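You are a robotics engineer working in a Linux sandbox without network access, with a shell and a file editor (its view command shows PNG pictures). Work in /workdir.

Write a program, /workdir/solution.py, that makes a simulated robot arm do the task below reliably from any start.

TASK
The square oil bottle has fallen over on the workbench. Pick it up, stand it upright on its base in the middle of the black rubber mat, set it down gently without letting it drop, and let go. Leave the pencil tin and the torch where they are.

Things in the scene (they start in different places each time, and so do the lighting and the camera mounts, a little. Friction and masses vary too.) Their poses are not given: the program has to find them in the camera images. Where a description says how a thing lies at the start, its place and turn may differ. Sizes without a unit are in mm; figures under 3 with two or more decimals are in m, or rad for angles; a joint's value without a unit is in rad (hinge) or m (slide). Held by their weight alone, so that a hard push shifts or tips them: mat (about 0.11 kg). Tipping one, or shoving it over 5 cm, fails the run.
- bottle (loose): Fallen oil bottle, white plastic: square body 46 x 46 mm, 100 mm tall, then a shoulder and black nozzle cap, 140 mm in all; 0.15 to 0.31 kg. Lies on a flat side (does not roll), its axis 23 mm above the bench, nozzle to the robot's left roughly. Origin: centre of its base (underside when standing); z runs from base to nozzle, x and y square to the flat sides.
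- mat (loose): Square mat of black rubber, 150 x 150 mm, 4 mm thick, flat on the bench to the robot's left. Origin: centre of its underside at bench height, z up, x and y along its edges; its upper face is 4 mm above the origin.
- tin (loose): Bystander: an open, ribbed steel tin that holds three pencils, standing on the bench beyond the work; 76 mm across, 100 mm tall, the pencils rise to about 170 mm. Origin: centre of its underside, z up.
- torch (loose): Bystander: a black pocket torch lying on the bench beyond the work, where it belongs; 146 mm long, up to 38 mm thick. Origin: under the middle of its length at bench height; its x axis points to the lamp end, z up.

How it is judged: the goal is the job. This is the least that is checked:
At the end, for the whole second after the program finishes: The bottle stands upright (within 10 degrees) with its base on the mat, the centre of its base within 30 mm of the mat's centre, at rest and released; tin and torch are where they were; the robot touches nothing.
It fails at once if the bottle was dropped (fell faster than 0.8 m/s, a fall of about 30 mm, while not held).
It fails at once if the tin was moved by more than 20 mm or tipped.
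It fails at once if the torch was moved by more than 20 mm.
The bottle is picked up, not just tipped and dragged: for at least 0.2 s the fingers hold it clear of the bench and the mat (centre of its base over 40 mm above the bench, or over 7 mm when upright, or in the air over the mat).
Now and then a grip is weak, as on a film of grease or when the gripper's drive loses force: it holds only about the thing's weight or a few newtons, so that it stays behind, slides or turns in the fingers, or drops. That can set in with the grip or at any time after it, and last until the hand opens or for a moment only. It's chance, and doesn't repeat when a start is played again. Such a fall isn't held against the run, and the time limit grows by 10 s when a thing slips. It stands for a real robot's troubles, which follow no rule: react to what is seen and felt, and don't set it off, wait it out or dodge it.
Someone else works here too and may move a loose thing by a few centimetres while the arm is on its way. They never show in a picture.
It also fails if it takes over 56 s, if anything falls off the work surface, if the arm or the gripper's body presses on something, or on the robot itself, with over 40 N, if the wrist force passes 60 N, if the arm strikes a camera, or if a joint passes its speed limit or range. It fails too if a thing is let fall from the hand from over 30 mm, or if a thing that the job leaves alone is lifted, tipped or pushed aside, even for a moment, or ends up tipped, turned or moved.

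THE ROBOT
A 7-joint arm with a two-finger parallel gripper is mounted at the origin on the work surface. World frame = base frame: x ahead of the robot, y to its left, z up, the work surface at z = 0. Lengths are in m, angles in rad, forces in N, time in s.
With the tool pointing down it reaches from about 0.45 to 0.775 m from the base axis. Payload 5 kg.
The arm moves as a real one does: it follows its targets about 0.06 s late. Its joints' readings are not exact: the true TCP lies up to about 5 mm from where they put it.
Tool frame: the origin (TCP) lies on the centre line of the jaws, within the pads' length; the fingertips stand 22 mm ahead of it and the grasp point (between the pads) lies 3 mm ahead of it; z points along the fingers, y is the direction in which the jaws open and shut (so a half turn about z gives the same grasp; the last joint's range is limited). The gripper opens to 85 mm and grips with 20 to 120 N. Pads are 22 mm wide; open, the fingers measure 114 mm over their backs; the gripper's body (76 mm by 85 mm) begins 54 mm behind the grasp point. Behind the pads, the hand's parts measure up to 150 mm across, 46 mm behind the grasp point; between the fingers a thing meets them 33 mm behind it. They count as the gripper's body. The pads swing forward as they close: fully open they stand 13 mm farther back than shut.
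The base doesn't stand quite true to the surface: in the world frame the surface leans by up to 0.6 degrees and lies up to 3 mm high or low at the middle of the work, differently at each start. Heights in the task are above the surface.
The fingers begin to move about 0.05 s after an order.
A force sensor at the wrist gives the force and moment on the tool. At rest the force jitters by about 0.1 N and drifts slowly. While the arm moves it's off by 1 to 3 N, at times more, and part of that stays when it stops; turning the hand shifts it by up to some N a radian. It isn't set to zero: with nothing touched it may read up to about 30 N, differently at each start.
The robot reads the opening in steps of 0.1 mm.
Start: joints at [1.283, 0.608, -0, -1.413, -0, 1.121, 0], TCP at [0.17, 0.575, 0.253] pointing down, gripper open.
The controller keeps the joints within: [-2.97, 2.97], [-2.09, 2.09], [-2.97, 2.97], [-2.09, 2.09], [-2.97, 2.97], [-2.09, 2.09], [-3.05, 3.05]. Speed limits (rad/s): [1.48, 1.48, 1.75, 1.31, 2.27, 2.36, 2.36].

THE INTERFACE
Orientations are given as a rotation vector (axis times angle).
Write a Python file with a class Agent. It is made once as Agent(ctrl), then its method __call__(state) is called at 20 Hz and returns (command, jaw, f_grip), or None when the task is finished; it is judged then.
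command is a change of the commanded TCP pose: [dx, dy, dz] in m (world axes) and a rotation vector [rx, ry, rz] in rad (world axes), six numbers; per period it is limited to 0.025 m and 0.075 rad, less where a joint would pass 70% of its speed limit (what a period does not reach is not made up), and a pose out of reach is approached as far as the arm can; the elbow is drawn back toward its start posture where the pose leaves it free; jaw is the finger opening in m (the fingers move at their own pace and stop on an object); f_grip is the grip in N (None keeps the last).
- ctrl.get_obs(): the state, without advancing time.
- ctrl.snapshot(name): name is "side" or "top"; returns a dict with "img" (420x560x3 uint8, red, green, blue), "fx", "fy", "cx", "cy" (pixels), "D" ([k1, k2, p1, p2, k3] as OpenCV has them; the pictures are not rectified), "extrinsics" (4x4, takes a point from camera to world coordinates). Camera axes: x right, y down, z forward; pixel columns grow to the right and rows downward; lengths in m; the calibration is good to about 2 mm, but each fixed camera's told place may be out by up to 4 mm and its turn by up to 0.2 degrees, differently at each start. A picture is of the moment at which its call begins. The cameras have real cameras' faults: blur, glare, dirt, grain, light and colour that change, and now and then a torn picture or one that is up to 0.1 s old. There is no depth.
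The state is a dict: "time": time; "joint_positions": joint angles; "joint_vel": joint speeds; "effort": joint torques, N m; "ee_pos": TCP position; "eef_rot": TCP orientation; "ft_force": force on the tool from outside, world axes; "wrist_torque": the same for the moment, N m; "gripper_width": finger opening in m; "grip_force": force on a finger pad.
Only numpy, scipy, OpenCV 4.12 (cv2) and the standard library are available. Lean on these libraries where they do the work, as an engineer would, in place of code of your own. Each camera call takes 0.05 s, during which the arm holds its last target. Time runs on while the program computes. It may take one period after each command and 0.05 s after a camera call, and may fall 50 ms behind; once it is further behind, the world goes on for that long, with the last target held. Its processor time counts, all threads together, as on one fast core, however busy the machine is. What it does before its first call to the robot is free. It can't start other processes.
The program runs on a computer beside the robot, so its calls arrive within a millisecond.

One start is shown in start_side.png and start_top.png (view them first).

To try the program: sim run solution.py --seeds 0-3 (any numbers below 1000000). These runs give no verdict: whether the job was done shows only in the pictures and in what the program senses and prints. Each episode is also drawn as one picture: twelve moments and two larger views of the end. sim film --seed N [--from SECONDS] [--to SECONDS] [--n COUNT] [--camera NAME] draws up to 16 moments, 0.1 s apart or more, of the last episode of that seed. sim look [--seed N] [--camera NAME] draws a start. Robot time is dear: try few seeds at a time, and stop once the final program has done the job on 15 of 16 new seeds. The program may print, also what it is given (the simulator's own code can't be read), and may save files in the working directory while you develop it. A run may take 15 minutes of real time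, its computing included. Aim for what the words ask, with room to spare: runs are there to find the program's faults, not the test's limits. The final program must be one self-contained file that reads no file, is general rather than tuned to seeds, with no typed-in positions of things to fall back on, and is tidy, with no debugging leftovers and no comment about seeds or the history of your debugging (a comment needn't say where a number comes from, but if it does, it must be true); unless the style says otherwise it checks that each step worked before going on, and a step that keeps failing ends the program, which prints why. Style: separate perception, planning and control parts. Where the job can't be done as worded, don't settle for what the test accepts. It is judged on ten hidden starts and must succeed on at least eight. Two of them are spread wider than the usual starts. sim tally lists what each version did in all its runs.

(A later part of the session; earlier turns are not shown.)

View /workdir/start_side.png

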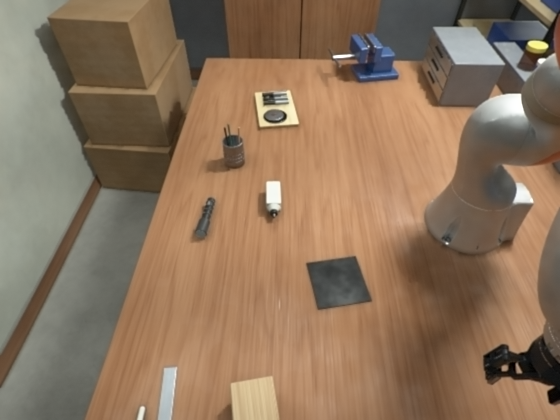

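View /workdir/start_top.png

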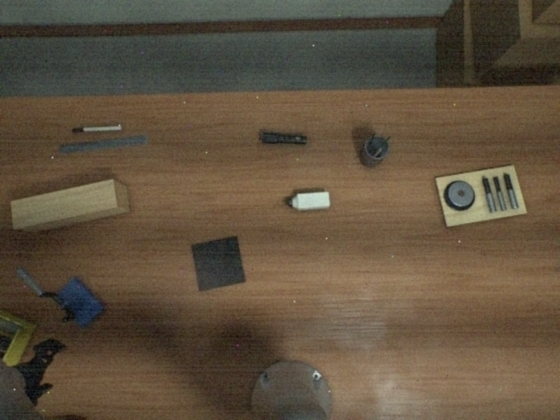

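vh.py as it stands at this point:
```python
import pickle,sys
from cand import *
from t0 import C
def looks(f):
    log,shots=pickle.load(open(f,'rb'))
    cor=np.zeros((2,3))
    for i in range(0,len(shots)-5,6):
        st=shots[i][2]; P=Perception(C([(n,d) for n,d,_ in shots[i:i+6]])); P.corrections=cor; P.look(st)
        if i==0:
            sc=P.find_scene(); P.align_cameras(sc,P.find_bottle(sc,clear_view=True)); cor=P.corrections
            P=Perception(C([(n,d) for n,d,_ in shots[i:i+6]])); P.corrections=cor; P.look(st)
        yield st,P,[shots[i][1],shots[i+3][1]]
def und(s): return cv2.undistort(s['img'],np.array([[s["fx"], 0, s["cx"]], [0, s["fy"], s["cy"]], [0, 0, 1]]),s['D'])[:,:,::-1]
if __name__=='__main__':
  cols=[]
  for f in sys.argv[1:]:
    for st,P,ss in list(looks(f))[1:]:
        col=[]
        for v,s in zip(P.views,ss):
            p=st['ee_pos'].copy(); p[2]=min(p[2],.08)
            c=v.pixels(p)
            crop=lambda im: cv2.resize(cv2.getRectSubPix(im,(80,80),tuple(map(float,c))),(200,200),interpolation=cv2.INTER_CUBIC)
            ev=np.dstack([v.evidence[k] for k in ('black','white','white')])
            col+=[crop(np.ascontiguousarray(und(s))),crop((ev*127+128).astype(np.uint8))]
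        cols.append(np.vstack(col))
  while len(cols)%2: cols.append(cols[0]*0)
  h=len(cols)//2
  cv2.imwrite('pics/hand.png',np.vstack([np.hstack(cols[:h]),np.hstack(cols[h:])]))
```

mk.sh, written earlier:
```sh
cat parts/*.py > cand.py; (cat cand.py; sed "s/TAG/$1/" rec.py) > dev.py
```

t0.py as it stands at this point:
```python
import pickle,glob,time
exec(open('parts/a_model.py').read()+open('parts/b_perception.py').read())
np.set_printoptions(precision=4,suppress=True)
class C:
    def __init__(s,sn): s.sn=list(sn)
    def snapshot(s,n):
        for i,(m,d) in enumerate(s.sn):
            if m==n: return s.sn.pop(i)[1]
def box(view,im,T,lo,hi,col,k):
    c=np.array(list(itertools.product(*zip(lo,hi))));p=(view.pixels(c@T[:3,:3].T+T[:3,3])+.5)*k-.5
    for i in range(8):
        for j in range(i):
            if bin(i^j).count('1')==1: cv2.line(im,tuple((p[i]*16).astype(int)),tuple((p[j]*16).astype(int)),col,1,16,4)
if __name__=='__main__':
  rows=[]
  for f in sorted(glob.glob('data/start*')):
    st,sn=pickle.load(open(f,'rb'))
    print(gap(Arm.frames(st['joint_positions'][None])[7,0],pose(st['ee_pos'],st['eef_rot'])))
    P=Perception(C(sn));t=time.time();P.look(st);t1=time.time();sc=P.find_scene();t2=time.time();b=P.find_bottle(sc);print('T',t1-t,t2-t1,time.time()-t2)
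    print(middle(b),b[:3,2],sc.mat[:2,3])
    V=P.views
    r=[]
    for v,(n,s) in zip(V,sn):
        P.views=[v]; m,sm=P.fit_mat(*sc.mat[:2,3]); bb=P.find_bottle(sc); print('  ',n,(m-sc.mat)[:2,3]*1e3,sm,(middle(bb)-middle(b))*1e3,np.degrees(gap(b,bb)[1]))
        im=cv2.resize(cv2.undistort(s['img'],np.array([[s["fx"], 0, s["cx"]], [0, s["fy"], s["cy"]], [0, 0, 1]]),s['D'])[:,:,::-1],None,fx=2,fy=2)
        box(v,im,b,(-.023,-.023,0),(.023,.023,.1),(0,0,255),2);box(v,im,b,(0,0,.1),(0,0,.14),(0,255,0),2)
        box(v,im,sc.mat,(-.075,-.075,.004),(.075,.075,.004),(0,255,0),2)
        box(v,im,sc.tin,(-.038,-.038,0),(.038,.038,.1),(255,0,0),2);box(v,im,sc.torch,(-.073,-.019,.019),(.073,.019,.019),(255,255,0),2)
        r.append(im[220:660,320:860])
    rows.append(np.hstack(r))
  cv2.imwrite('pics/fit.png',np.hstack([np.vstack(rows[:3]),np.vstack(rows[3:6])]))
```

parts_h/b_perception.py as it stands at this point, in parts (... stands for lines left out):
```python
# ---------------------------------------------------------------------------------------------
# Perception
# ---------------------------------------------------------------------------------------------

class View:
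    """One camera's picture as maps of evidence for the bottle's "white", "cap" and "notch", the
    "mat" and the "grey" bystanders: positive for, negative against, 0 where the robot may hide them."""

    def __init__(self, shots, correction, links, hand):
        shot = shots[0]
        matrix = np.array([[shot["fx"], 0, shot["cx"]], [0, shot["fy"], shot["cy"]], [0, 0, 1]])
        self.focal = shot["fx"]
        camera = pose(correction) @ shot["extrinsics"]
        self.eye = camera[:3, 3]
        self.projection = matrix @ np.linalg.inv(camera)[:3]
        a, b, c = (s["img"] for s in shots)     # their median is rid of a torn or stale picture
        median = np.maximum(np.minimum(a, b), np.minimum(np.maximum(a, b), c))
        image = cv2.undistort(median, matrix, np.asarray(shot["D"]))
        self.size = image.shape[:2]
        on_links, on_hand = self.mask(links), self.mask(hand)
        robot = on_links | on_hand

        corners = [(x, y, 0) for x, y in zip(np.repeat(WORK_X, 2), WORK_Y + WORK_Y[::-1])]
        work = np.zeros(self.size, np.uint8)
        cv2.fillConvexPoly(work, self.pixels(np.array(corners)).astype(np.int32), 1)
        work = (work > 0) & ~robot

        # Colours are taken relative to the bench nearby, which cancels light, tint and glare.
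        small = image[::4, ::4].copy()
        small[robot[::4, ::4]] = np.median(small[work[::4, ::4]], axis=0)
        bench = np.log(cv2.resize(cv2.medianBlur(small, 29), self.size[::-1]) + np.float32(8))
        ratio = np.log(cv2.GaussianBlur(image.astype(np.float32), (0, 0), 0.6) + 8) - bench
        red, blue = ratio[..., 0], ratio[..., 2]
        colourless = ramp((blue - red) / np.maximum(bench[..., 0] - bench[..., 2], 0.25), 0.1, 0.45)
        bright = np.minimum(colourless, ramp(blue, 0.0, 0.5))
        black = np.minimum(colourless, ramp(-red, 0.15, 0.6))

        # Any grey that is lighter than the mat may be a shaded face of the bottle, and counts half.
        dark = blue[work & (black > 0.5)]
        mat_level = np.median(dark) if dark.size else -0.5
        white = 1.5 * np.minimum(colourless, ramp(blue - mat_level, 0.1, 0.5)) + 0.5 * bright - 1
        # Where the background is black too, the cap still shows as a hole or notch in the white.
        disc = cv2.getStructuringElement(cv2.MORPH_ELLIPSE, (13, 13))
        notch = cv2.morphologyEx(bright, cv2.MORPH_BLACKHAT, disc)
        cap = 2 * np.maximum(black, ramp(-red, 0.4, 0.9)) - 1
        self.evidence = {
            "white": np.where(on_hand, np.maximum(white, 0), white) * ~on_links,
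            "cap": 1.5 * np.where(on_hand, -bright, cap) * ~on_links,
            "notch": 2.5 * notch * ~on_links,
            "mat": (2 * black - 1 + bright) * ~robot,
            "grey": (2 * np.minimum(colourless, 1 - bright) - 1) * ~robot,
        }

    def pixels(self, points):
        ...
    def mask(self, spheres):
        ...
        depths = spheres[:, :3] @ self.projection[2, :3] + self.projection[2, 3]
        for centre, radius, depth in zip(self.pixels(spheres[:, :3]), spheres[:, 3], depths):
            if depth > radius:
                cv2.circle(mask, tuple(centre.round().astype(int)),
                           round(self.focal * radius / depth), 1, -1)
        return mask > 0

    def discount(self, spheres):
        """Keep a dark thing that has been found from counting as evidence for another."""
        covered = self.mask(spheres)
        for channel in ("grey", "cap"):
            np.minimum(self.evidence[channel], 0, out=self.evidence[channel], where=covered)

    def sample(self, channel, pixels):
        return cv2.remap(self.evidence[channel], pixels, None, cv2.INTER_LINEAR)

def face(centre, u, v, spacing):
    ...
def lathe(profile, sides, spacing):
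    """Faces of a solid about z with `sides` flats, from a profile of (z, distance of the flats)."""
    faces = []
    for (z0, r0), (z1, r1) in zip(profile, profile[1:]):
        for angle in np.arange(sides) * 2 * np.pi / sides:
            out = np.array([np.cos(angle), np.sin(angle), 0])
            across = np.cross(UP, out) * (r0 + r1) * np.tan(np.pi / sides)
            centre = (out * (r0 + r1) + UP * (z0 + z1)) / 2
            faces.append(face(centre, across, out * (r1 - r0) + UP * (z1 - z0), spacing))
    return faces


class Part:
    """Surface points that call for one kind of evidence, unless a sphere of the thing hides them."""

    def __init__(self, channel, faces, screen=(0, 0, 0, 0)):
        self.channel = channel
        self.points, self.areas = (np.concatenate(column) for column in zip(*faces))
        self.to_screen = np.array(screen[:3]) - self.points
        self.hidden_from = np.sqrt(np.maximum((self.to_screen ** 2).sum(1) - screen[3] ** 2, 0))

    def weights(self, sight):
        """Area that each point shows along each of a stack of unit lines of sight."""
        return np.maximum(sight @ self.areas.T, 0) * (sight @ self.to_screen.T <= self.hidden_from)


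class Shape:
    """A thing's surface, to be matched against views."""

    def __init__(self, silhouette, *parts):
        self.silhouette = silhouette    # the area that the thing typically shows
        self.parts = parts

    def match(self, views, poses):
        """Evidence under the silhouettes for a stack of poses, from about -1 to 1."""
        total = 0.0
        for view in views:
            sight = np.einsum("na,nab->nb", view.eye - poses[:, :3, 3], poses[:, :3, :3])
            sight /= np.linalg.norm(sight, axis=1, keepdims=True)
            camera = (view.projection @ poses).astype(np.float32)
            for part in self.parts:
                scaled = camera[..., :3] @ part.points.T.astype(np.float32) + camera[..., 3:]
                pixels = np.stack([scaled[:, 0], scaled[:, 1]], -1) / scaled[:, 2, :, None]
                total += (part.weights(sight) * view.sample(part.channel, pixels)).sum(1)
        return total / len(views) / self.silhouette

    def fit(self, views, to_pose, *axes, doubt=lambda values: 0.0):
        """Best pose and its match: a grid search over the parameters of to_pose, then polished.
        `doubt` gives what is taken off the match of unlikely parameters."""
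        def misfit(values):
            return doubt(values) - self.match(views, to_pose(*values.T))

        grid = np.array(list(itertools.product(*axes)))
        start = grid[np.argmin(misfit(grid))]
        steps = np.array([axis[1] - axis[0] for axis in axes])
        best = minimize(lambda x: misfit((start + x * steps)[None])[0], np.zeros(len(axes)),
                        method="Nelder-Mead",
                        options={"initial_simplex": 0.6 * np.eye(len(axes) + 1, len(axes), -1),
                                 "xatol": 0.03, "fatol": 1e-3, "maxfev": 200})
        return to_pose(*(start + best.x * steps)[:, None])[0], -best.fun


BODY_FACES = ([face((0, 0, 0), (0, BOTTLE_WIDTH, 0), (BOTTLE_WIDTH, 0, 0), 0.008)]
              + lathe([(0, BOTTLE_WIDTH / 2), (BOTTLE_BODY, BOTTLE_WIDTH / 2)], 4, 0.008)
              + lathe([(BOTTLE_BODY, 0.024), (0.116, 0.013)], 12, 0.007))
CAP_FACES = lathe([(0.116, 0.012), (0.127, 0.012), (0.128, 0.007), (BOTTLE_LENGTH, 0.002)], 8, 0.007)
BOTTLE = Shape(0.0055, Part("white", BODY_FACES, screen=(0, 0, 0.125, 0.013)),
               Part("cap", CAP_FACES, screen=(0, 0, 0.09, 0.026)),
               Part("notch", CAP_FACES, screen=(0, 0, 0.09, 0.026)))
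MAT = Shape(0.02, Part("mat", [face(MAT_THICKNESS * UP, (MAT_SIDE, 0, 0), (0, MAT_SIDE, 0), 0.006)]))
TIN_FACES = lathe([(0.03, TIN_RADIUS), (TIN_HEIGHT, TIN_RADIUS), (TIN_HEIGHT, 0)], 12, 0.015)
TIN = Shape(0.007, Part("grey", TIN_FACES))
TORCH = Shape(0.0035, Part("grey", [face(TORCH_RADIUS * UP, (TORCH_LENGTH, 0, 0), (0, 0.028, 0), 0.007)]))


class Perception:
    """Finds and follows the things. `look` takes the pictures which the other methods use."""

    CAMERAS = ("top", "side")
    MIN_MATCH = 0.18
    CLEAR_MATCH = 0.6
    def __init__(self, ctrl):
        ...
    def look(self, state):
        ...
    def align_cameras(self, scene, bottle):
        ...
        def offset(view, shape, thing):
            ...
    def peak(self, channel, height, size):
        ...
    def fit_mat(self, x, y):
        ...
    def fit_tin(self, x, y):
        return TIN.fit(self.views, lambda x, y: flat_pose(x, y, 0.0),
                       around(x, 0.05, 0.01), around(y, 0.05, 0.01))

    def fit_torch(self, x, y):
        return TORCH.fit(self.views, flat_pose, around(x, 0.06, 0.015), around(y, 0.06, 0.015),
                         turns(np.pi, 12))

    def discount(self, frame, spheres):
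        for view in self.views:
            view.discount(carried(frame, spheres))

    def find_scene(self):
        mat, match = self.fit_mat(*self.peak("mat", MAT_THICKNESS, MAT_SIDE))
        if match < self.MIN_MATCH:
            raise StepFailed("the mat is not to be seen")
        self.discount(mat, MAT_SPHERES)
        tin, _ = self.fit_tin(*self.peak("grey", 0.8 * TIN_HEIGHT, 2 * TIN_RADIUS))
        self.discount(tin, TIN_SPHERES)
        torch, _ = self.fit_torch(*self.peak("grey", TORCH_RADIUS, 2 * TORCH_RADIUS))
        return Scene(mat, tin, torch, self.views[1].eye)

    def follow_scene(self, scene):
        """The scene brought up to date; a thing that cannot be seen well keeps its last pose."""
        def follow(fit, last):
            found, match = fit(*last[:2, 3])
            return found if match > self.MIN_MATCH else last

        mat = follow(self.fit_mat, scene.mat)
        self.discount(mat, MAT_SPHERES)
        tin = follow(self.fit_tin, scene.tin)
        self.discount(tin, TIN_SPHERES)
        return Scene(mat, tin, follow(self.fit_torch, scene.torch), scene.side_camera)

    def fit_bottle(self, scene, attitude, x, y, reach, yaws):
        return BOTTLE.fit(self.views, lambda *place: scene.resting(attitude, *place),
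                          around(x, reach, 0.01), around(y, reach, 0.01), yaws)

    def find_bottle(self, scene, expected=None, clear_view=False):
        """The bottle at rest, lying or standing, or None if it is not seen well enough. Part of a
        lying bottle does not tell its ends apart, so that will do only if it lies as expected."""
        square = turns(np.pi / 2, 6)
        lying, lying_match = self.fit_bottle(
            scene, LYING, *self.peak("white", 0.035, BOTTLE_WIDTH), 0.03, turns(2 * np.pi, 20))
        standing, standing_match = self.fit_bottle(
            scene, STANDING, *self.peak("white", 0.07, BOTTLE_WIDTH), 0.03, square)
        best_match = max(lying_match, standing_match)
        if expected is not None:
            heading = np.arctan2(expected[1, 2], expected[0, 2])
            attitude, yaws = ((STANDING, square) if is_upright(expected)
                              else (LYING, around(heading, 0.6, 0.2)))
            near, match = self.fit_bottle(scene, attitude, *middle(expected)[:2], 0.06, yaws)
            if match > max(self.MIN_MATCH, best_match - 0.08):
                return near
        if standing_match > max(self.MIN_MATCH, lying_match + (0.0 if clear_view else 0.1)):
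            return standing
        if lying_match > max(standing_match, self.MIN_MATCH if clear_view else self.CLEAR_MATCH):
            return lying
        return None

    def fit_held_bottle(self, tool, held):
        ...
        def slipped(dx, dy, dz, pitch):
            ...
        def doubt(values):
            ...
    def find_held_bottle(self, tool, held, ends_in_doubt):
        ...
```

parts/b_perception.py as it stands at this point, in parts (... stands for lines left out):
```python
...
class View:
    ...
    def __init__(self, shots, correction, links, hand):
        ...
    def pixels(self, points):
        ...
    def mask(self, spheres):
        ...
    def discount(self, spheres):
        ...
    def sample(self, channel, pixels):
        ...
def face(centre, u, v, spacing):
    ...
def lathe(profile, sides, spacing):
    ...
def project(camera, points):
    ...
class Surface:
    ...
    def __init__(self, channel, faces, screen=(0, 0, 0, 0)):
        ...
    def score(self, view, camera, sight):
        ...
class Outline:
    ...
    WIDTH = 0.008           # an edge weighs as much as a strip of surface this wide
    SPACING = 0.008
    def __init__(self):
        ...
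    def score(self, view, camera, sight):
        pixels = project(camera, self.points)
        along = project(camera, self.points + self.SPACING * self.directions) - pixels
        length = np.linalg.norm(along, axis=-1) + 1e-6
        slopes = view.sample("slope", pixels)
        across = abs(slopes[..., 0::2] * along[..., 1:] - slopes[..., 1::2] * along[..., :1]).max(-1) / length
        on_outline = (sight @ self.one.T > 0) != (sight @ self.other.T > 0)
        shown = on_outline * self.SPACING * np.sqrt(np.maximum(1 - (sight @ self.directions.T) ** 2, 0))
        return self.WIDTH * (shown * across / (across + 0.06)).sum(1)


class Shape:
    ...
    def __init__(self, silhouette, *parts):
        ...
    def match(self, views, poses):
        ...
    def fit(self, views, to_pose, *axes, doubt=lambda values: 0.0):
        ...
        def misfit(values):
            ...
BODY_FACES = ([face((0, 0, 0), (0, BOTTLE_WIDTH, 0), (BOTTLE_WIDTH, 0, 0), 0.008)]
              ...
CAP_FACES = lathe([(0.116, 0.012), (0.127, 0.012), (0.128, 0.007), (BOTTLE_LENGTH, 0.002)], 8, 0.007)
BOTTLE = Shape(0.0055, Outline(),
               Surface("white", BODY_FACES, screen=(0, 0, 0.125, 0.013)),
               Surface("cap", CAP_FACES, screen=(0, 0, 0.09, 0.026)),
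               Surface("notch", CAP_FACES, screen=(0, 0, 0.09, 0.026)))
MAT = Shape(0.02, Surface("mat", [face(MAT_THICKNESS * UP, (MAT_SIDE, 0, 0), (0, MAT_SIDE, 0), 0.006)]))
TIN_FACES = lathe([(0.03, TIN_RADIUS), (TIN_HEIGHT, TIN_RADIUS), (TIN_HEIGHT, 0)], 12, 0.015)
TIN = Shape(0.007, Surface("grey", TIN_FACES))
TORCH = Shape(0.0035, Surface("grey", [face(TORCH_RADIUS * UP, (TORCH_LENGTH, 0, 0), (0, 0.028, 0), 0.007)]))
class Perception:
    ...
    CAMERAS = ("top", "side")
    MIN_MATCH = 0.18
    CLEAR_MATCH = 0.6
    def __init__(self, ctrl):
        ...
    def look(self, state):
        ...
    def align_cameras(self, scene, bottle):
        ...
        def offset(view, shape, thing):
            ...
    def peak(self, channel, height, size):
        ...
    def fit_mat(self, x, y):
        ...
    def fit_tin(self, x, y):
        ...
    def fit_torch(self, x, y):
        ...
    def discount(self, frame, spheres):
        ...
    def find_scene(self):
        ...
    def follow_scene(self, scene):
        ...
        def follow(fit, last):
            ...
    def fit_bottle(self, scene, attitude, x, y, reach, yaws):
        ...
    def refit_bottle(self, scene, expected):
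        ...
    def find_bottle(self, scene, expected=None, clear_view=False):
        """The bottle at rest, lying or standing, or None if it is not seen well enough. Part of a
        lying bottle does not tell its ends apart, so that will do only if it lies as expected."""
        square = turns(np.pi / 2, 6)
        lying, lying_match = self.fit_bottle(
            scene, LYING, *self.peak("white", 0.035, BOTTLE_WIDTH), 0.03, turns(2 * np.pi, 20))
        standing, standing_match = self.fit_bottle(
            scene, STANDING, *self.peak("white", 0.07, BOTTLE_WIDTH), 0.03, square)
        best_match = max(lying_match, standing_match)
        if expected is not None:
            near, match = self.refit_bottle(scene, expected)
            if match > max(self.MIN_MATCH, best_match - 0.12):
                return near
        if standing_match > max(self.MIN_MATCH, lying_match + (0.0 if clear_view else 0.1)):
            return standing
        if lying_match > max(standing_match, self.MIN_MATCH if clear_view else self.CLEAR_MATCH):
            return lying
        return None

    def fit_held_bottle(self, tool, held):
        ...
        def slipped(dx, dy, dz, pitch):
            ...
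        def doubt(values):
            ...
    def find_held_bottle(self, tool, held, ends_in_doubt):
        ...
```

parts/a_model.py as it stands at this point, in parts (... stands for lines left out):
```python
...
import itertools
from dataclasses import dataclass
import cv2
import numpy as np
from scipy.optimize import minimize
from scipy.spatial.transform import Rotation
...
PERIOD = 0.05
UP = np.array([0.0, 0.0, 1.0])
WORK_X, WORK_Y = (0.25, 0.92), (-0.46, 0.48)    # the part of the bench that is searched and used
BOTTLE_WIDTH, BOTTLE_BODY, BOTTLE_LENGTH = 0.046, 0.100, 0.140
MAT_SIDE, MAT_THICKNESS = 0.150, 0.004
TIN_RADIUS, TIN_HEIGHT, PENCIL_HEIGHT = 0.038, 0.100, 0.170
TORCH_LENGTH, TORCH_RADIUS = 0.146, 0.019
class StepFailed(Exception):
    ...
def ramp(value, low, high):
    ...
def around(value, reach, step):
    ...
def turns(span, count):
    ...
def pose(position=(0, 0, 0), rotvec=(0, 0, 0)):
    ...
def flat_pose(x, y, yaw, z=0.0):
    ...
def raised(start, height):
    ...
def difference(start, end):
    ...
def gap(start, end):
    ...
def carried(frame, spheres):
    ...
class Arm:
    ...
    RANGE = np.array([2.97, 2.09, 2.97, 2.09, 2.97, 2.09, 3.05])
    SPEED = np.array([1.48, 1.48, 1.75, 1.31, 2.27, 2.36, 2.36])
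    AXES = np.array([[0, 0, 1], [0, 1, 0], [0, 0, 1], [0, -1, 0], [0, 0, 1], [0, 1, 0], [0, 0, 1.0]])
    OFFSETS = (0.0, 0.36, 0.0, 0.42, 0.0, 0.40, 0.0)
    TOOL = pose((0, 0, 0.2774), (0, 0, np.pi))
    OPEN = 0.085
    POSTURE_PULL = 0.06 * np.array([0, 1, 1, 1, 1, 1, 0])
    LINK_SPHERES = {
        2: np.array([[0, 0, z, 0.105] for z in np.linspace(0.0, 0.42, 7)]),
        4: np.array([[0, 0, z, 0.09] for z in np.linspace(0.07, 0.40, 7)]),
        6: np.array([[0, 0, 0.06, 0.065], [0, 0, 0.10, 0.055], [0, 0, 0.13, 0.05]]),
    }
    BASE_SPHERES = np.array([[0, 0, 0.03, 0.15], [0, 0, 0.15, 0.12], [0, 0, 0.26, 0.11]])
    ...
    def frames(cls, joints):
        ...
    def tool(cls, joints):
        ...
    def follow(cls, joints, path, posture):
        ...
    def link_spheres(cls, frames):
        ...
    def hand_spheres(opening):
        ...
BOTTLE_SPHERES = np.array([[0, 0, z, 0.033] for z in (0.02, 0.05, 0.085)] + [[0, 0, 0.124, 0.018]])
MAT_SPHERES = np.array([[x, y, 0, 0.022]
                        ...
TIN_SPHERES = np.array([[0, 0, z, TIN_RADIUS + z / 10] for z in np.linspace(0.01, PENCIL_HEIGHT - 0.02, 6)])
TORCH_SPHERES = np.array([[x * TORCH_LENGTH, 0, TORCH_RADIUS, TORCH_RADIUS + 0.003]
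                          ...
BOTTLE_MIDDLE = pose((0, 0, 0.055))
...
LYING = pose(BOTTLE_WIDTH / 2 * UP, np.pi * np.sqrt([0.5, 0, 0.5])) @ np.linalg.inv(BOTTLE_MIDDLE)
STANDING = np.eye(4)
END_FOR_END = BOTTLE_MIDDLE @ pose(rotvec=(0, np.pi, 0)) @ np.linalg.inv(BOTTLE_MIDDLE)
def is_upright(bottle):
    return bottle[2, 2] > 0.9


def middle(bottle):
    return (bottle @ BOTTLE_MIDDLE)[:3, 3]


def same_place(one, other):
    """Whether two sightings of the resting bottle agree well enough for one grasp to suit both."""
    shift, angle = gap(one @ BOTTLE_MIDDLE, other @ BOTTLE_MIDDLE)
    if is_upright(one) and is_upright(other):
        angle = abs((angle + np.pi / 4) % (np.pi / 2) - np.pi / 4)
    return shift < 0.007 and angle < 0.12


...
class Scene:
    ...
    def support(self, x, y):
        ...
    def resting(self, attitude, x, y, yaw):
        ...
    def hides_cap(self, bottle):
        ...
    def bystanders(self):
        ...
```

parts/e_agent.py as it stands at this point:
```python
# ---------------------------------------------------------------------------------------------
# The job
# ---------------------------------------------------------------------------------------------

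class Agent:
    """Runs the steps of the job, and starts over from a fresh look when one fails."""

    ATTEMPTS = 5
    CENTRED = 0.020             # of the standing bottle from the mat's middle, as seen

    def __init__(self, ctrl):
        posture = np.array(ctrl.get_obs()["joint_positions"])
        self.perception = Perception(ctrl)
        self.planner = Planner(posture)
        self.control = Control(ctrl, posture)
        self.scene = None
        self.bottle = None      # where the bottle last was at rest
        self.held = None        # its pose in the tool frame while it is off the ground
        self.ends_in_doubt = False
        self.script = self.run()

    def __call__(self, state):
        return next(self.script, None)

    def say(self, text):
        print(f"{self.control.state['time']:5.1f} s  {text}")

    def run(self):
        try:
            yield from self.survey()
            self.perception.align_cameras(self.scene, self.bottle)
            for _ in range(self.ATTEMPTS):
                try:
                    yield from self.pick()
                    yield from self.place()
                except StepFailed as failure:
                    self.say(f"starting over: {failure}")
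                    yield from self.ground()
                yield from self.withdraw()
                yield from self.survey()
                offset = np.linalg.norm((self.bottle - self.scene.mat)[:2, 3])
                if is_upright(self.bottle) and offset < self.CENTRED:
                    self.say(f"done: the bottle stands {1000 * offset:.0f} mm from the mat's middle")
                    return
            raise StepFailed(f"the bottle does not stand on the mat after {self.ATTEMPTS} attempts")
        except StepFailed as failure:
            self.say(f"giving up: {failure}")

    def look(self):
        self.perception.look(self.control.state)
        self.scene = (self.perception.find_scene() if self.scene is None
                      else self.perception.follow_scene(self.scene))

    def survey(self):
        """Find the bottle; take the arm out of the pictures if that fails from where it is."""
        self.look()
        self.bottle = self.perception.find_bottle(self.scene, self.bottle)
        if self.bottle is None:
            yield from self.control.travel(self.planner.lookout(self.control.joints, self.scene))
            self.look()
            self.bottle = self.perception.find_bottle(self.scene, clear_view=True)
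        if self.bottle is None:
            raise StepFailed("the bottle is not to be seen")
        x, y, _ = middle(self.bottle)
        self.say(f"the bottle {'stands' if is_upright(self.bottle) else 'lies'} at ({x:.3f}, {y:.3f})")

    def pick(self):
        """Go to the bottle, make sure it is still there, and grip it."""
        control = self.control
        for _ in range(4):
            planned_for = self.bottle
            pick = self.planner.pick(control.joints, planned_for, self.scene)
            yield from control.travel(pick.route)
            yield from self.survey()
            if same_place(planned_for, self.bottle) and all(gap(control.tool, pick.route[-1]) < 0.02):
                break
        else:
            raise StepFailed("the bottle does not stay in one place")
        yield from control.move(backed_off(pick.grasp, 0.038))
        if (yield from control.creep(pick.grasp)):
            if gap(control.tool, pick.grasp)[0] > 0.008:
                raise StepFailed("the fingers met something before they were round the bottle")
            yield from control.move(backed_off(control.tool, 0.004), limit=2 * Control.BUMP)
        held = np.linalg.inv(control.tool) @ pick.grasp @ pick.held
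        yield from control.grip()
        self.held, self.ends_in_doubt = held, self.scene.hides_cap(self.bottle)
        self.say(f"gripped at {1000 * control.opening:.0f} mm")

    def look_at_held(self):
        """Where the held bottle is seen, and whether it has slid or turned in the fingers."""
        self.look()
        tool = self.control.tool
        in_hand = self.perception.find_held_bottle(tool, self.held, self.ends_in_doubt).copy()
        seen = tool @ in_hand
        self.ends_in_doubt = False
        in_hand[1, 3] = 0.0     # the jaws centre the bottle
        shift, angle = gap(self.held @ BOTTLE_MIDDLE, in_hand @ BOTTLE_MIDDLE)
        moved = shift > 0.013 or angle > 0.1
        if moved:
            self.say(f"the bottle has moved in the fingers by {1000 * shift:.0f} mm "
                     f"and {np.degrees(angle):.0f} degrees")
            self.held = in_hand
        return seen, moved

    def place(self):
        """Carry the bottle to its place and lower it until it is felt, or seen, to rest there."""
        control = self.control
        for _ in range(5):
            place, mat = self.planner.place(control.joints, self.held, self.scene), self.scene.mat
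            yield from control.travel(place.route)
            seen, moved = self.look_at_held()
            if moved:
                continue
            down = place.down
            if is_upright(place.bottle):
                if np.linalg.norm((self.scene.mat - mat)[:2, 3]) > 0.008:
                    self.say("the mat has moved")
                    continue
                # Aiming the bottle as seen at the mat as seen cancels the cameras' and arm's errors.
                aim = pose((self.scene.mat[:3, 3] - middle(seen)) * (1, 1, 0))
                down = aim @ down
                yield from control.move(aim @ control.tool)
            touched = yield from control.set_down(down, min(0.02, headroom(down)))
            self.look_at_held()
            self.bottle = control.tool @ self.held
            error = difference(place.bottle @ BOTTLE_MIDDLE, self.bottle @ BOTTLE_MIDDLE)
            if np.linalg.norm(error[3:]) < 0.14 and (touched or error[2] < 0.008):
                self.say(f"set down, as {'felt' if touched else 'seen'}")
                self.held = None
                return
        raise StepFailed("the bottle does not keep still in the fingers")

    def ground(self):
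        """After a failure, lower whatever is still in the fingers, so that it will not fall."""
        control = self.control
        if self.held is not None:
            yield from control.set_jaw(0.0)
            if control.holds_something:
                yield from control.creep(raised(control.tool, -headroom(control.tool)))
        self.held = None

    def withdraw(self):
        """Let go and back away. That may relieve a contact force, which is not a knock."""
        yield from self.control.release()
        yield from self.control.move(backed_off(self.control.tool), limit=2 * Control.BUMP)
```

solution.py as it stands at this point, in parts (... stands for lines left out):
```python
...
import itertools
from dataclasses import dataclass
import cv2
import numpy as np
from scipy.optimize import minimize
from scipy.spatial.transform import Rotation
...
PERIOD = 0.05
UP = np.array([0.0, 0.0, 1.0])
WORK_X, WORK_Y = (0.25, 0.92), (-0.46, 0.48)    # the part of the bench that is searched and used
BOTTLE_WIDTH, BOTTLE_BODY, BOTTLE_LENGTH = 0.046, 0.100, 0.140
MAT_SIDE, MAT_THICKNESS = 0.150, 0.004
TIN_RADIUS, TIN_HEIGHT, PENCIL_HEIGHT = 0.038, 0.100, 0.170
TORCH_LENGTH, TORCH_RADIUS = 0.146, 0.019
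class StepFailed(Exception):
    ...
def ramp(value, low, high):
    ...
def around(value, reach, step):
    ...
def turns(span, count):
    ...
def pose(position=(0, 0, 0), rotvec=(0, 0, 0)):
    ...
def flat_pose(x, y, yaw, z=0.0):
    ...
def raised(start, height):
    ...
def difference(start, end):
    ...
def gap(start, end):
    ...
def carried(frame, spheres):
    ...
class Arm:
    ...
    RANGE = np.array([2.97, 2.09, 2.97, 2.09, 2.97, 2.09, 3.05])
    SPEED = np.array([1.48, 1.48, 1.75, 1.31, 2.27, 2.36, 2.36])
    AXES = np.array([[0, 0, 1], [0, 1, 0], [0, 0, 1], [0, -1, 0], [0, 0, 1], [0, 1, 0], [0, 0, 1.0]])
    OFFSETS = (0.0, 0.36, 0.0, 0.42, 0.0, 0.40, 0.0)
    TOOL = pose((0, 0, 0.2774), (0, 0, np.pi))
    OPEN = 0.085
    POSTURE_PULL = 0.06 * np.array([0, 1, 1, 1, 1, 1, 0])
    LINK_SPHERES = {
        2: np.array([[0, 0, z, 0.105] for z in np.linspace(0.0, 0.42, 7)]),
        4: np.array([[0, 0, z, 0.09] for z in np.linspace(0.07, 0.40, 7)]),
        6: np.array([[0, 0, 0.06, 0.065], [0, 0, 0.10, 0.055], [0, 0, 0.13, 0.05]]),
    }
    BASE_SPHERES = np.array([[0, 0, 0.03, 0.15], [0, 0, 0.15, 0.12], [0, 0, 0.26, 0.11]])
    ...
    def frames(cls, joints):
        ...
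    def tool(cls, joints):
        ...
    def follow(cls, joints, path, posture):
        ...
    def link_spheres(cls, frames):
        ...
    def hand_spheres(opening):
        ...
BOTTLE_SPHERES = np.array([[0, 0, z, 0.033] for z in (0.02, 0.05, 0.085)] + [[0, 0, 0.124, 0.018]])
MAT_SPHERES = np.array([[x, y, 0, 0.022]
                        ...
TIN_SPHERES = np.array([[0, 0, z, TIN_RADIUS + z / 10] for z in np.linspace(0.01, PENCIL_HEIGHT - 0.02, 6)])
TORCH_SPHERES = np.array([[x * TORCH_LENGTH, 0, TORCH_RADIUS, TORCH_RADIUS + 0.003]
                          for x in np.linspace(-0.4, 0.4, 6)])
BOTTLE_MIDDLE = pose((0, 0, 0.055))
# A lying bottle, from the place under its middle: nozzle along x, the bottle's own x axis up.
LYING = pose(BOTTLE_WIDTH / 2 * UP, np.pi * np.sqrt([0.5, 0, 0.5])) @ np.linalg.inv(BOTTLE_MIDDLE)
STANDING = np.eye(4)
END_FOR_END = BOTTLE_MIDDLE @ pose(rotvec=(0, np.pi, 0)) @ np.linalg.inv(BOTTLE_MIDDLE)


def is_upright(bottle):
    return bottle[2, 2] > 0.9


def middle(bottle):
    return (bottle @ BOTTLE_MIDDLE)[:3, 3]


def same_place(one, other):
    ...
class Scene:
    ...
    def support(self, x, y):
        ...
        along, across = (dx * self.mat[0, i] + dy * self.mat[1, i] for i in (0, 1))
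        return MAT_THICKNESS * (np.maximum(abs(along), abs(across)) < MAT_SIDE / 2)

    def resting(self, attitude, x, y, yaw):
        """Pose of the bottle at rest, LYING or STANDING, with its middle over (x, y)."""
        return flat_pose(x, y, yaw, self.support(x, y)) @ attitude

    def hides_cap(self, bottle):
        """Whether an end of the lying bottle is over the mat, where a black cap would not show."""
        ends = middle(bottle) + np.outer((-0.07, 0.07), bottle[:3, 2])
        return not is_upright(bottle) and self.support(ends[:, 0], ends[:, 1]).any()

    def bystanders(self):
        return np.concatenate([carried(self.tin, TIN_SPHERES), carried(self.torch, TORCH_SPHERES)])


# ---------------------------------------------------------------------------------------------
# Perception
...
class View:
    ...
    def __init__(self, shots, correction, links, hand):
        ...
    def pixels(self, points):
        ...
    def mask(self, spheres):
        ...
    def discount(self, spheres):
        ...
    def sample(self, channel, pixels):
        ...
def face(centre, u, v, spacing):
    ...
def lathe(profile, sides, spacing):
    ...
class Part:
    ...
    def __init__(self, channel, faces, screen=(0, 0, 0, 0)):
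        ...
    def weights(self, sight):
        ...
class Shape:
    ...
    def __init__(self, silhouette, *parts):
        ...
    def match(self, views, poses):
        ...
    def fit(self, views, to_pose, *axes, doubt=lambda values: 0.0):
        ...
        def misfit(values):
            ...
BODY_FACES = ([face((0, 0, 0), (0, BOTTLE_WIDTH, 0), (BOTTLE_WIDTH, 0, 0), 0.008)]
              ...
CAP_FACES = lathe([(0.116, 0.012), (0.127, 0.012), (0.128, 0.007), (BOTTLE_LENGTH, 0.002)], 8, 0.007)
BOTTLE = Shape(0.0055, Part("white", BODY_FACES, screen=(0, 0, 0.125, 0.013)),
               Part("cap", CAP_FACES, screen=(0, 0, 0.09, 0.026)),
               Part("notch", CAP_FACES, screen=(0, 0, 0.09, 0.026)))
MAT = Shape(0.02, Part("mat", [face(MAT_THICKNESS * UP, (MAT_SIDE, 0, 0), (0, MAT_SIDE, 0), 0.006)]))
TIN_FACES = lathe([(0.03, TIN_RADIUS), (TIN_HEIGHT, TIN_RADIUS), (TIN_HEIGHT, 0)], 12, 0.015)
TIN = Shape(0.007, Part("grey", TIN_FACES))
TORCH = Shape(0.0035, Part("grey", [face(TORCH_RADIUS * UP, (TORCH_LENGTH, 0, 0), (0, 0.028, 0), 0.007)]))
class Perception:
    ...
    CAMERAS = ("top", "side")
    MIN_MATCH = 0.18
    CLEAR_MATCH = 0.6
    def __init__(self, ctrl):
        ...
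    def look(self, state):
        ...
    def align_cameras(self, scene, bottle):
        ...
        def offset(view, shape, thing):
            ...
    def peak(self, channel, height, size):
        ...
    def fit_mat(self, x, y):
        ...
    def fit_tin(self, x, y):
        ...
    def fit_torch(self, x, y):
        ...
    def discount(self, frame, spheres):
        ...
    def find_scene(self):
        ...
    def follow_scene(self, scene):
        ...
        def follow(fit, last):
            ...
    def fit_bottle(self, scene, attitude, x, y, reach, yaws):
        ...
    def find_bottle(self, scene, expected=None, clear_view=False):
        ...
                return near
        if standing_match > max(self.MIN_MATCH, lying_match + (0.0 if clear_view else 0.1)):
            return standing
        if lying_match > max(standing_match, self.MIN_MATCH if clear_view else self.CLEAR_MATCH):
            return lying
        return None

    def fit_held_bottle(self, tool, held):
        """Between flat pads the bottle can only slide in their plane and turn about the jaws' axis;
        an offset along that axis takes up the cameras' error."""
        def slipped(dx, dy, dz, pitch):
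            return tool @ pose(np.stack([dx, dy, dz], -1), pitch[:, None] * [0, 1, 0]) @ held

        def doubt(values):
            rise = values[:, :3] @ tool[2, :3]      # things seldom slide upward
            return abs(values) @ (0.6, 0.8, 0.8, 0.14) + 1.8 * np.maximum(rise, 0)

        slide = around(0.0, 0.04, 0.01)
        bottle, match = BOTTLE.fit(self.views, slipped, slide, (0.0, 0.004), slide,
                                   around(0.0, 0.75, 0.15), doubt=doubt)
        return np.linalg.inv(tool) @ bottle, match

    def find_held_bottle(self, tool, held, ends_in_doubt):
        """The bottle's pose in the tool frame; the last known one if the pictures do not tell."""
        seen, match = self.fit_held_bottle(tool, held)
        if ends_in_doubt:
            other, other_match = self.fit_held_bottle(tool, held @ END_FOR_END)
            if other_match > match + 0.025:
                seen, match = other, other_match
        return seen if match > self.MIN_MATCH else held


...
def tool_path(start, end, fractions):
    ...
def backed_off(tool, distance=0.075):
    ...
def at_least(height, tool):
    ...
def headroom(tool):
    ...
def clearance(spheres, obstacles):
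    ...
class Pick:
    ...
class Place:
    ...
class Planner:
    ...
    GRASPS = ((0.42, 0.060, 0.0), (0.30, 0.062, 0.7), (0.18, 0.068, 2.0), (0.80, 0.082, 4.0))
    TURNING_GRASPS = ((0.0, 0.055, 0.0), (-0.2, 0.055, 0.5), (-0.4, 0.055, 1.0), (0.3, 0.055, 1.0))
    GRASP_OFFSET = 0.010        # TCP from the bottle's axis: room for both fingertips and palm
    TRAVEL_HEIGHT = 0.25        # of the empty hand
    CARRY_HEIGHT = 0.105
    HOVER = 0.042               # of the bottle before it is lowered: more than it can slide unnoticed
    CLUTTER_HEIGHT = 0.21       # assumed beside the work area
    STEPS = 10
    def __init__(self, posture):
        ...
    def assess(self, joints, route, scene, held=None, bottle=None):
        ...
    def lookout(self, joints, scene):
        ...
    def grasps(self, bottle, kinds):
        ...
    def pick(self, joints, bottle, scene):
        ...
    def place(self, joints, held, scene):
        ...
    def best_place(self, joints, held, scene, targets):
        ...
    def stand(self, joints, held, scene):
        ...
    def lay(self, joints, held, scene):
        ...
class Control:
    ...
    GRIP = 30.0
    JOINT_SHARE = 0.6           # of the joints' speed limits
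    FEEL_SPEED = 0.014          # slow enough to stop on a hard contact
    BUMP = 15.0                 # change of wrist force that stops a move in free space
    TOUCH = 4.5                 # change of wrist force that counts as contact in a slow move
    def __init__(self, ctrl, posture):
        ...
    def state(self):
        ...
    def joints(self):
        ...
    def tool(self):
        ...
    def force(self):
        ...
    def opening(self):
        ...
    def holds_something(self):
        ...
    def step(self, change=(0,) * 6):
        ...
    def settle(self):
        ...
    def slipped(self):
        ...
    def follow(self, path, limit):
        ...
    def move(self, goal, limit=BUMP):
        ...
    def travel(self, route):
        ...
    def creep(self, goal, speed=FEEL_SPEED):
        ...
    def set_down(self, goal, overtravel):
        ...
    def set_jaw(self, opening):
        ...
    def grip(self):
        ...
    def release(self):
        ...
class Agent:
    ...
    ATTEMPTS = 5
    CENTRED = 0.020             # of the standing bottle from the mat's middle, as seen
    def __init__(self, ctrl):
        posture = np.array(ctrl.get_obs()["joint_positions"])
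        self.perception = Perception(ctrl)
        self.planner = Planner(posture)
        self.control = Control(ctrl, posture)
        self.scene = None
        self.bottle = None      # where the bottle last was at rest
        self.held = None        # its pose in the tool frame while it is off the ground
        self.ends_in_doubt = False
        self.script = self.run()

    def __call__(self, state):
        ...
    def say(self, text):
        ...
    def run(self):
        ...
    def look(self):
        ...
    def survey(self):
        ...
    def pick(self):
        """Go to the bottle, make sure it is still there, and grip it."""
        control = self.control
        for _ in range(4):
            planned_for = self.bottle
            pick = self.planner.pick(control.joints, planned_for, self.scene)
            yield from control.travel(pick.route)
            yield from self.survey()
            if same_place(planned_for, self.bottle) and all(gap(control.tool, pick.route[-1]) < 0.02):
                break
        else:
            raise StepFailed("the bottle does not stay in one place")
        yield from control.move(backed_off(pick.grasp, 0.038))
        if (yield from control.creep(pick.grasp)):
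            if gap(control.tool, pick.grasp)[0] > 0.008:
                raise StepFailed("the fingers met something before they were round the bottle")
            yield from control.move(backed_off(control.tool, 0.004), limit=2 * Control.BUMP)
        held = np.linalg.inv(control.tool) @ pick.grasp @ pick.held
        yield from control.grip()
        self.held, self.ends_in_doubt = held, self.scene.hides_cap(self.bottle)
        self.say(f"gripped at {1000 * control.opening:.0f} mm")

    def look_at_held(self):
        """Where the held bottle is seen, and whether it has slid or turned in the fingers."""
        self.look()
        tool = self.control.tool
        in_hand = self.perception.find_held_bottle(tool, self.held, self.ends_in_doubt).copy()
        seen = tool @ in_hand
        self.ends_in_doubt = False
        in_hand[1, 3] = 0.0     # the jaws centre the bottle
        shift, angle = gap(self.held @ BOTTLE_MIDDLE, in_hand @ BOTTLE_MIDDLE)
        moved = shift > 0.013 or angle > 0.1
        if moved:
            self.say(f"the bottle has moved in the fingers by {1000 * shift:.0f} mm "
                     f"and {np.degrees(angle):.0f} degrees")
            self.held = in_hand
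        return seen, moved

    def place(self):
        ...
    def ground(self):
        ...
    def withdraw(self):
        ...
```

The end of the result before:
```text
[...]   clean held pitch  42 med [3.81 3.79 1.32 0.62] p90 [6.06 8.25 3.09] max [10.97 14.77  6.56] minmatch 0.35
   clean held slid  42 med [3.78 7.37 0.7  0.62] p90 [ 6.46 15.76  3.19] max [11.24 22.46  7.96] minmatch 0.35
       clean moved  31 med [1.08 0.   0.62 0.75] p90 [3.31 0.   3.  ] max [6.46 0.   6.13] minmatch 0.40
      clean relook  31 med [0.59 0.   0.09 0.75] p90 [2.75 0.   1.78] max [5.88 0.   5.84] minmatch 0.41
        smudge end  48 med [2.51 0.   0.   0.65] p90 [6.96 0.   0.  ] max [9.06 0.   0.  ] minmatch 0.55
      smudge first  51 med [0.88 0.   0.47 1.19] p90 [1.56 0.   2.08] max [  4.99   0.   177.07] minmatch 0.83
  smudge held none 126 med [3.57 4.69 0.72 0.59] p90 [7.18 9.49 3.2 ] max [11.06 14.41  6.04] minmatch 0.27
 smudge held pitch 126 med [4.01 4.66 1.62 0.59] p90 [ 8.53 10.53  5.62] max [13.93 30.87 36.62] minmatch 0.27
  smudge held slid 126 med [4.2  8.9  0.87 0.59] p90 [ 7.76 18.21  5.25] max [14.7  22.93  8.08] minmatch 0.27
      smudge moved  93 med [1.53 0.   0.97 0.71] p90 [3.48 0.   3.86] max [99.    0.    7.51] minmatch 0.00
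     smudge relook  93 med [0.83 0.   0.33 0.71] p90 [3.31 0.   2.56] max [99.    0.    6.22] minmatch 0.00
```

```bash
cd /workdir; python3 - <<'E'
p='parts/b_perception.py'; s=open(p).read()
a=s.index("        # Where the background is black too"); b=s.index("        self.evidence = {")
s=s[:a]+'''        # The cap is black or, through haze, a darker spot. Before a black background it still
        # shows as a hole or notch in the white.
        disc = cv2.getStructuringElement(cv2.MORPH_ELLIPSE, (13, 13))
        spot = np.minimum(colourless, ramp(cv2.morphologyEx(red, cv2.MORPH_BLACKHAT, disc), 0.1, 0.35))
        cap = 2 * np.maximum.reduce([black, spot, ramp(-red, 0.4, 0.9)]) - 1
        notch = cv2.morphologyEx(bright, cv2.MORPH_BLACKHAT, disc)
'''+s[b:]
s=s.replace('"cap": 1.5 *','"cap": 2.2 *').replace("CLEAR_MATCH = 0.6","CLEAR_MATCH = 0.8").replace("MIN_MATCH = 0.18","MIN_MATCH = 0.2")
s=s.replace('''    def discount(self, spheres):
        """Keep a dark thing that has been found from counting as evidence for another."""
        covered = self.mask(spheres)
        for channel in ("grey", "cap"):''','''    def discount(self, spheres, channels):
        """Keep a thing that has been found from counting as evidence for another."""
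        covered = self.mask(spheres)
        for channel in channels:''')
s=s.replace('''    def discount(self, frame, spheres):
        for view in self.views:
            view.discount(carried(frame, spheres))
''','''    def discount(self, frame, spheres, channels=("grey", "cap", "notch", "white")):
        for view in self.views:
            view.discount(carried(frame, spheres), channels)
''').replace("self.discount(mat, MAT_SPHERES)",'self.discount(mat, MAT_SPHERES, ("grey", "cap"))')
s=s.replace("        return Scene(mat, tin, torch, self","        self.discount(torch, TORCH_SPHERES)\n        return Scene(mat, tin, torch, self")
s=s.replace("        return Scene(mat, tin, follow(self.fit_torch, scene.torch), scene.side_camera)","        torch = follow(self.fit_torch, scene.torch)\n        self.discount(torch, TORCH_SPHERES)\n        return Scene(mat, tin, torch, scene.side_camera)")
a=s.index("    def fit_bottle("); b=s.index("        best_match = max(")
s=s[:a]+'''    def fit_bottle(self, scene, attitude, x, y, yaws):
        return BOTTLE.fit(self.views, lambda *place: scene.resting(attitude, *place),
                          around(x, 0.03, 0.01), around(y, 0.03, 0.01), yaws)

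    def fit_lying_bottle(self, scene):
        """The ends differ little, so the best fit is tried the other way round as well."""
        x, y = self.peak("white", 0.035, BOTTLE_WIDTH)
        bottle, match = self.fit_bottle(scene, LYING, x, y, turns(2 * np.pi, 20))
        other = self.fit_bottle(scene, LYING, *middle(bottle)[:2], around(heading(bottle) + np.pi, 0.1, 0.1))
        return other if other[1] > match else (bottle, match)

    def refit_bottle(self, scene, expected):
        """The bottle near where it is expected; the pictures have to make a case for any change."""
        attitude = STANDING if is_upright(expected) else LYING
        start = np.array([*middle(expected)[:2], heading(expected)])
        shift = around(0.0, 0.06, 0.01)
        return BOTTLE.fit(self.views, lambda *change: scene.resting(attitude, *(start[:, None] + change)),
                          shift, shift, around(0.0, 0.8, 0.2),
                          doubt=lambda values: abs(values) @ (1.0, 1.0, 0.1))

    def find_bottle(self, scene, expected=None, clear_view=False):
        """The bottle at rest, lying or standing, or None if it is not seen well enough. Part of a
        lying bottle does not tell its ends apart, so that will do only if it lies as expected."""
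        lying, lying_match = self.fit_lying_bottle(scene)
        standing, standing_match = self.fit_bottle(
            scene, STANDING, *self.peak("white", 0.07, BOTTLE_WIDTH), turns(np.pi / 2, 6))
'''+s[b:]
s=s.replace("        best_match = max(lying_match, standing_match)\n","").replace("best_match - 0.12)","lying_match - 0.12, standing_match - 0.12)")
s=s.replace('''positive for, negative against, 0 where the robot may hide them."""''','''positive for, negative against, 0 where the robot may hide them.
    "slope" holds the gradients of the red and the blue tone."""''')
s=s.replace("        across = abs(slopes[..., 0::2] * along[..., 1:] - slopes[..., 1::2] * along[..., :1]).max(-1) / length","        across = slopes[..., 0::2] * along[..., 1:] - slopes[..., 1::2] * along[..., :1]\n        across = abs(across).max(-1) / length")
open(p,'w').write(s)
p='parts/a_model.py'; s=open(p).read()
s=s.replace('''def same_place(''','''def heading(bottle):
    """The turn about the vertical of a bottle at rest."""
    x, y, _ = bottle[:3, 0 if is_upright(bottle) else 2]
    return np.arctan2(y, x)


def same_place(''').replace("shift < 0.007 and angle < 0.12","shift < 0.008 and angle < 0.13")
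open(p,'w').write(s)
p='parts/e_agent.py'; s=open(p).read()
s=s.replace('''        else:
            raise StepFailed("the bottle does not stay''','''        else:
            self.bottle = None
            raise StepFailed("the bottle does not stay''').replace('''                raise StepFailed("the fingers met''','''                self.bottle = None
                raise StepFailed("the fingers met''').replace("# where the bottle last was at rest","# where the bottle last was at rest; None if that is in doubt")
open(p,'w').write(s)
E
sh mk.sh j; export OMP_NUM_THREADS=1; python3 t10.py; awk 'length>110{print FNR": "length}' cand.py
cat > t12.py <<'E'
from vh import *
import glob
np.set_printoptions(precision=3,suppress=True,linewidth=200)
for f in sorted(glob.glob('data/run_lie*')+glob.glob('data/run_off_8*')):
    sc=None
    for st,P,ss in looks(f):
        sc=P.find_scene() if sc is None else P.follow_scene(sc)
        if st['gripper_width']>.06 and st['time']>15:
            b,m=P.fit_lying_bottle(sc); o=P.fit_bottle(sc,LYING,*middle(b)[:2],around(heading(b)+np.pi,.1,.1))[1]; s=P.fit_bottle(sc,STANDING,*P.peak('white',.07,.046),turns(1.57,6))[1]
            r=P.find_bottle(sc); print(f[9:-4],'%.1f'%st['time'],np.array([m,o,s]),middle(b),b[:3,2],None if r is None else is_upright(r))
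E
python3 t12.py
```

```text
         clean end  16 med [2.71 0.   0.   0.7 ] p90 [5.76 0.   0.  ] max [8.78 0.   0.  ] minmatch 0.61
       clean first  17 med [0.   0.   0.   1.24] p90 [0. 0. 0.] max [0. 0. 0.] minmatch 0.90
   clean held none  42 med [3.51 3.4  0.76 0.62] p90 [6.89 8.64 2.93] max [10.5  15.2   5.58] minmatch 0.35
  clean held pitch  42 med [3.81 3.79 1.32 0.62] p90 [6.06 8.25 3.09] max [10.97 14.77  6.56] minmatch 0.35
   clean held slid  42 med [3.78 7.37 0.7  0.62] p90 [ 6.46 15.76  3.19] max [11.24 22.46  7.96] minmatch 0.35
       clean moved  31 med [1.08 0.   0.62 0.75] p90 [3.31 0.   3.  ] max [6.46 0.   6.13] minmatch 0.40
      clean relook  31 med [0.59 0.   0.09 0.75] p90 [2.75 0.   1.78] max [5.88 0.   5.84] minmatch 0.41
        smudge end  48 med [2.51 0.   0.   0.65] p90 [6.96 0.   0.  ] max [9.06 0.   0.  ] minmatch 0.55
      smudge first  51 med [0.83 0.   0.47 1.19] p90 [1.54 0.   1.89] max [4.99 0.   3.13] minmatch 0.83
  smudge held none 126 med [3.57 4.69 0.72 0.59] p90 [7.18 9.49 3.2 ] max [11.06 14.41  6.04] minmatch 0.27
 smudge held pitch 126 med [4.01 4.66 1.62 0.59] p90 [ 8.53 10.53  5.62] max [13.93 30.87 36.62] minmatch 0.27
  smudge held slid 126 med [4.2  8.9  0.87 0.59] p90 [ 7.76 18.21  5.25] max [14.7  22.93  8.08] minmatch 0.27
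      smudge moved  93 med [1.53 0.   0.97 0.71] p90 [3.48 0.   3.86] max [99.    0.    7.51] minmatch 0.00
     smudge relook  93 med [0.83 0.   0.33 0.71] p90 [3.31 0.   2.56] max [99.    0.    6.22] minmatch 0.00
lie_0.1905 22.6 [0.474 0.396 0.178] [0.603 0.095 0.027] [-0.866 -0.501  0.   ] None
lie_0.1905 26.8 [1.085 1.023 0.204] [0.601 0.096 0.027] [-0.914 -0.407  0.   ] False
lie_0.1905 31.4 [0.535 0.439 0.202] [0.602 0.096 0.027] [-0.91  -0.415  0.   ] None
lie_0.1905 32.7 [0.663 0.577 0.188] [0.602 0.096 0.027] [-0.904 -0.428  0.   ] None
lie_0.1905 47.0 [0.283 0.227 0.723] [0.615 0.101 0.027] [0.138 0.99  0.   ] True
lie_3.6743 19.4 [0.598 0.502 0.286] [0.642 0.153 0.027] [0.881 0.473 0.   ] None
lie_3.6743 23.8 [1.361 1.156 0.339] [0.643 0.153 0.027] [0.88  0.476 0.   ] False
lie_3.6743 28.5 [0.59  0.49  0.291] [0.642 0.153 0.027] [0.878 0.478 0.   ] None
lie_3.6743 34.7 [0.616 0.515 0.307] [0.643 0.153 0.027] [0.886 0.463 0.   ] None
lie_3.6743 35.7 [0.604 0.509 0.293] [0.642 0.152 0.027] [0.889 0.458 0.   ] None
lie_3.6743 52.4 [0.246 0.185 0.708] [0.66  0.151 0.027] [0.08  0.997 0.   ] True
lie_5.8262 21.0 [0.861 0.725 0.328] [0.606 0.376 0.027] [-0.895  0.445  0.   ] False
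lie_5.8262 25.1 [1.192 1.085 0.475] [0.606 0.375 0.027] [-0.886  0.463  0.   ] False
lie_5.8262 29.7 [0.788 0.659 0.331] [0.605 0.377 0.027] [-0.899  0.437  0.   ] None
lie_5.8262 45.1 [0.267 0.226 0.637] [0.589 0.357 0.027] [0.194 0.981 0.   ] True
off_8.6948 21.0 [0.379 0.247 0.623] [0.505 0.023 0.023] [-0.103 -0.995  0.   ] True
off_8.6948 26.6 [ 0.085 -0.003  0.521] [0.497 0.018 0.023] [0.319 0.948 0.   ] True
off_8.6948 33.2 [0.139 0.055 0.77 ] [0.508 0.031 0.023] [-0.14 -0.99  0.  ] True
off_8.6948 34.6 [0.163 0.08  0.793] [0.504 0.024 0.023] [-0.167 -0.986  0.   ] True
off_8.6948 47.7 [0.502 0.398 0.744] [0.5   0.201 0.027] [0.156 0.988 0.   ] True
```

```bash
cd /workdir; python3 - <<'E'
def cut(s,a,b):
    i=s.index(a); j=s.index(b,i); return s[:i]+s[j:]
p='parts/a_model.py'; s=open(p).read()
s=cut(s,'    def hides_cap','    def bystanders'); s=cut(s,'END_FOR_END','\n\ndef is_upright')
open(p,'w').write(s)
p='parts/b_perception.py'; s=open(p).read()
s=s[:s.index("        return np.linalg.inv(tool) @ bottle, match")]+"        return np.linalg.inv(tool) @ bottle if match > self.MIN_MATCH else held.copy()\n\n\n"
s=s.replace('''    def fit_held_bottle(self, tool, held):
        """Between flat pads the bottle can only slide in their plane and turn about the jaws' axis;
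        an offset along that axis takes up the cameras' error."""''','''    def find_held_bottle(self, tool, held):
        """The bottle's pose in the tool frame; the last known one if the pictures do not tell.
        Between flat pads it can only slide in their plane and turn about the jaws' axis; an offset
        along that axis takes up the cameras' error."""''')
s=s.replace("Part of a\n        lying bottle does not tell its ends apart, so","Part of a\n        lying bottle hardly tells its ends apart, so")
open(p,'w').write(s)
p='parts/e_agent.py'; s=open(p).read()
s=s.replace("        self.ends_in_doubt = False\n","").replace("self.held, self.ends_in_doubt = held, self.scene.hides_cap(self.bottle)","self.held = held").replace(", self.ends_in_doubt).copy()",")")
open(p,'w').write(s)
E
sh mk.sh k; cp cand.py solution.py; grep -n "doubt\|DBG" solution.py; sim run solution.py --seeds 205,300-304 | grep -v "drawn"
```

```text
378:    def fit(self, views, to_pose, *axes, doubt=lambda values: 0.0):
380:        `doubt` gives what is taken off the match of unlikely parameters."""
382:            return doubt(values) - self.match(views, to_pose(*values.T))
507:                          doubt=lambda values: abs(values) @ (1.0, 1.0, 0.1))
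532:        def doubt(values):
538:                                   around(0.0, 0.75, 0.15), doubt=doubt)
890:        self.bottle = None      # where the bottle last was at rest; None if that is in doubt
seed 205: ran (21.49 s, 1.39 s of it while the program computed)
  peaks (forces smoothed over 0.04 s; joint_speed as a share of its limit): {'wrist_N': 8.24, 'joint_speed': 0.53}; upsets: ['bottle was moved 21 mm at 3.0 s']
  printed:
      0.4 s  the bottle lies at (0.520, -0.169)
      4.3 s  the bottle lies at (0.517, -0.188)
      5.6 s  the bottle lies at (0.517, -0.189)
     10.1 s  gripped at 46 mm
     13.7 s  the bottle has moved in the fingers by 6 mm and 7 degrees
     18.3 s  set down, as felt
     20.2 s  the bottle stands at (0.595, 0.281)
     20.2 s  done: the bottle stands 3 mm from the mat's middle
seed 300: ran (20.87 s, 1.27 s of it while the program computed)
  peaks (forces smoothed over 0.04 s; joint_speed as a share of its limit): {'wrist_N': 8.77, 'joint_speed': 0.58}; upsets: ['bottle was moved 15 mm at 2.6 s']
  printed:
      0.4 s  the bottle lies at (0.557, -0.029)
      3.9 s  the bottle lies at (0.543, -0.037)
      5.2 s  the bottle lies at (0.543, -0.037)
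      9.6 s  gripped at 46 mm
     17.7 s  set down, as felt
     19.6 s  the bottle stands at (0.573, 0.195)
     19.6 s  done: the bottle stands 3 mm from the mat's middle
seed 301: ran (24.34 s, 1.24 s of it while the program computed)
  peaks (forces smoothed over 0.04 s; joint_speed as a share of its limit): {'wrist_N': 9.0, 'joint_speed': 0.43}; upsets: ['bottle was moved 23 mm at 3.0 s']
  printed:
      0.4 s  the bottle lies at (0.447, -0.267)
      4.5 s  the bottle lies at (0.466, -0.253)
      5.9 s  the bottle lies at (0.465, -0.252)
     10.3 s  gripped at 46 mm
     21.2 s  set down, as felt
     23.0 s  the bottle stands at (0.633, 0.292)
     23.0 s  done: the bottle stands 3 mm from the mat's middle
seed 302: ran (20.94 s, 1.19 s of it while the program computed)
  peaks (forces smoothed over 0.04 s; joint_speed as a share of its limit): {'wrist_N': 11.07, 'joint_speed': 0.57}; upsets: ['bottle was moved 35 mm at 2.7 s']
  printed:
      0.4 s  the bottle lies at (0.551, -0.129)
      4.2 s  the bottle lies at (0.518, -0.118)
      5.5 s  the bottle lies at (0.518, -0.118)
     10.0 s  gripped at 46 mm
     17.8 s  set down, as felt
     19.6 s  the bottle stands at (0.536, 0.206)
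     19.6 s  done: the bottle stands 3 mm from the mat's middle
seed 303: ran (20.82 s, 0.82 s of it while the program computed)
  peaks (forces smoothed over 0.04 s; joint_speed as a share of its limit): {'wrist_N': 10.86, 'joint_speed': 0.49}
  printed:
      0.4 s  the bottle lies at (0.479, -0.227)
      5.2 s  the bottle lies at (0.479, -0.227)
      9.7 s  gripped at 46 mm
     17.6 s  set down, as felt
     19.5 s  the bottle stands at (0.497, 0.183)
     19.5 s  done: the bottle stands 2 mm from the mat's middle
seed 304: ran (38.85 s, 1.7 s of it while the program computed)
  peaks (forces smoothed over 0.04 s; joint_speed as a share of its limit): {'wrist_N': 20.41, 'joint_speed': 0.53}
  printed:
      0.4 s  the bottle lies at (0.405, -0.189)
      4.8 s  the bottle lies at (0.405, -0.190)
      9.3 s  gripped at 46 mm
     18.7 s  set down, as felt
     20.6 s  the bottle lies at (0.468, -0.258)
     23.2 s  the bottle lies at (0.468, -0.259)
     27.6 s  gripped at 46 mm
     35.7 s  set down, as felt
     37.5 s  the bottle stands at (0.555, 0.221)
     37.5 s  done: the bottle stands 1 mm from the mat's middle
6 run
```

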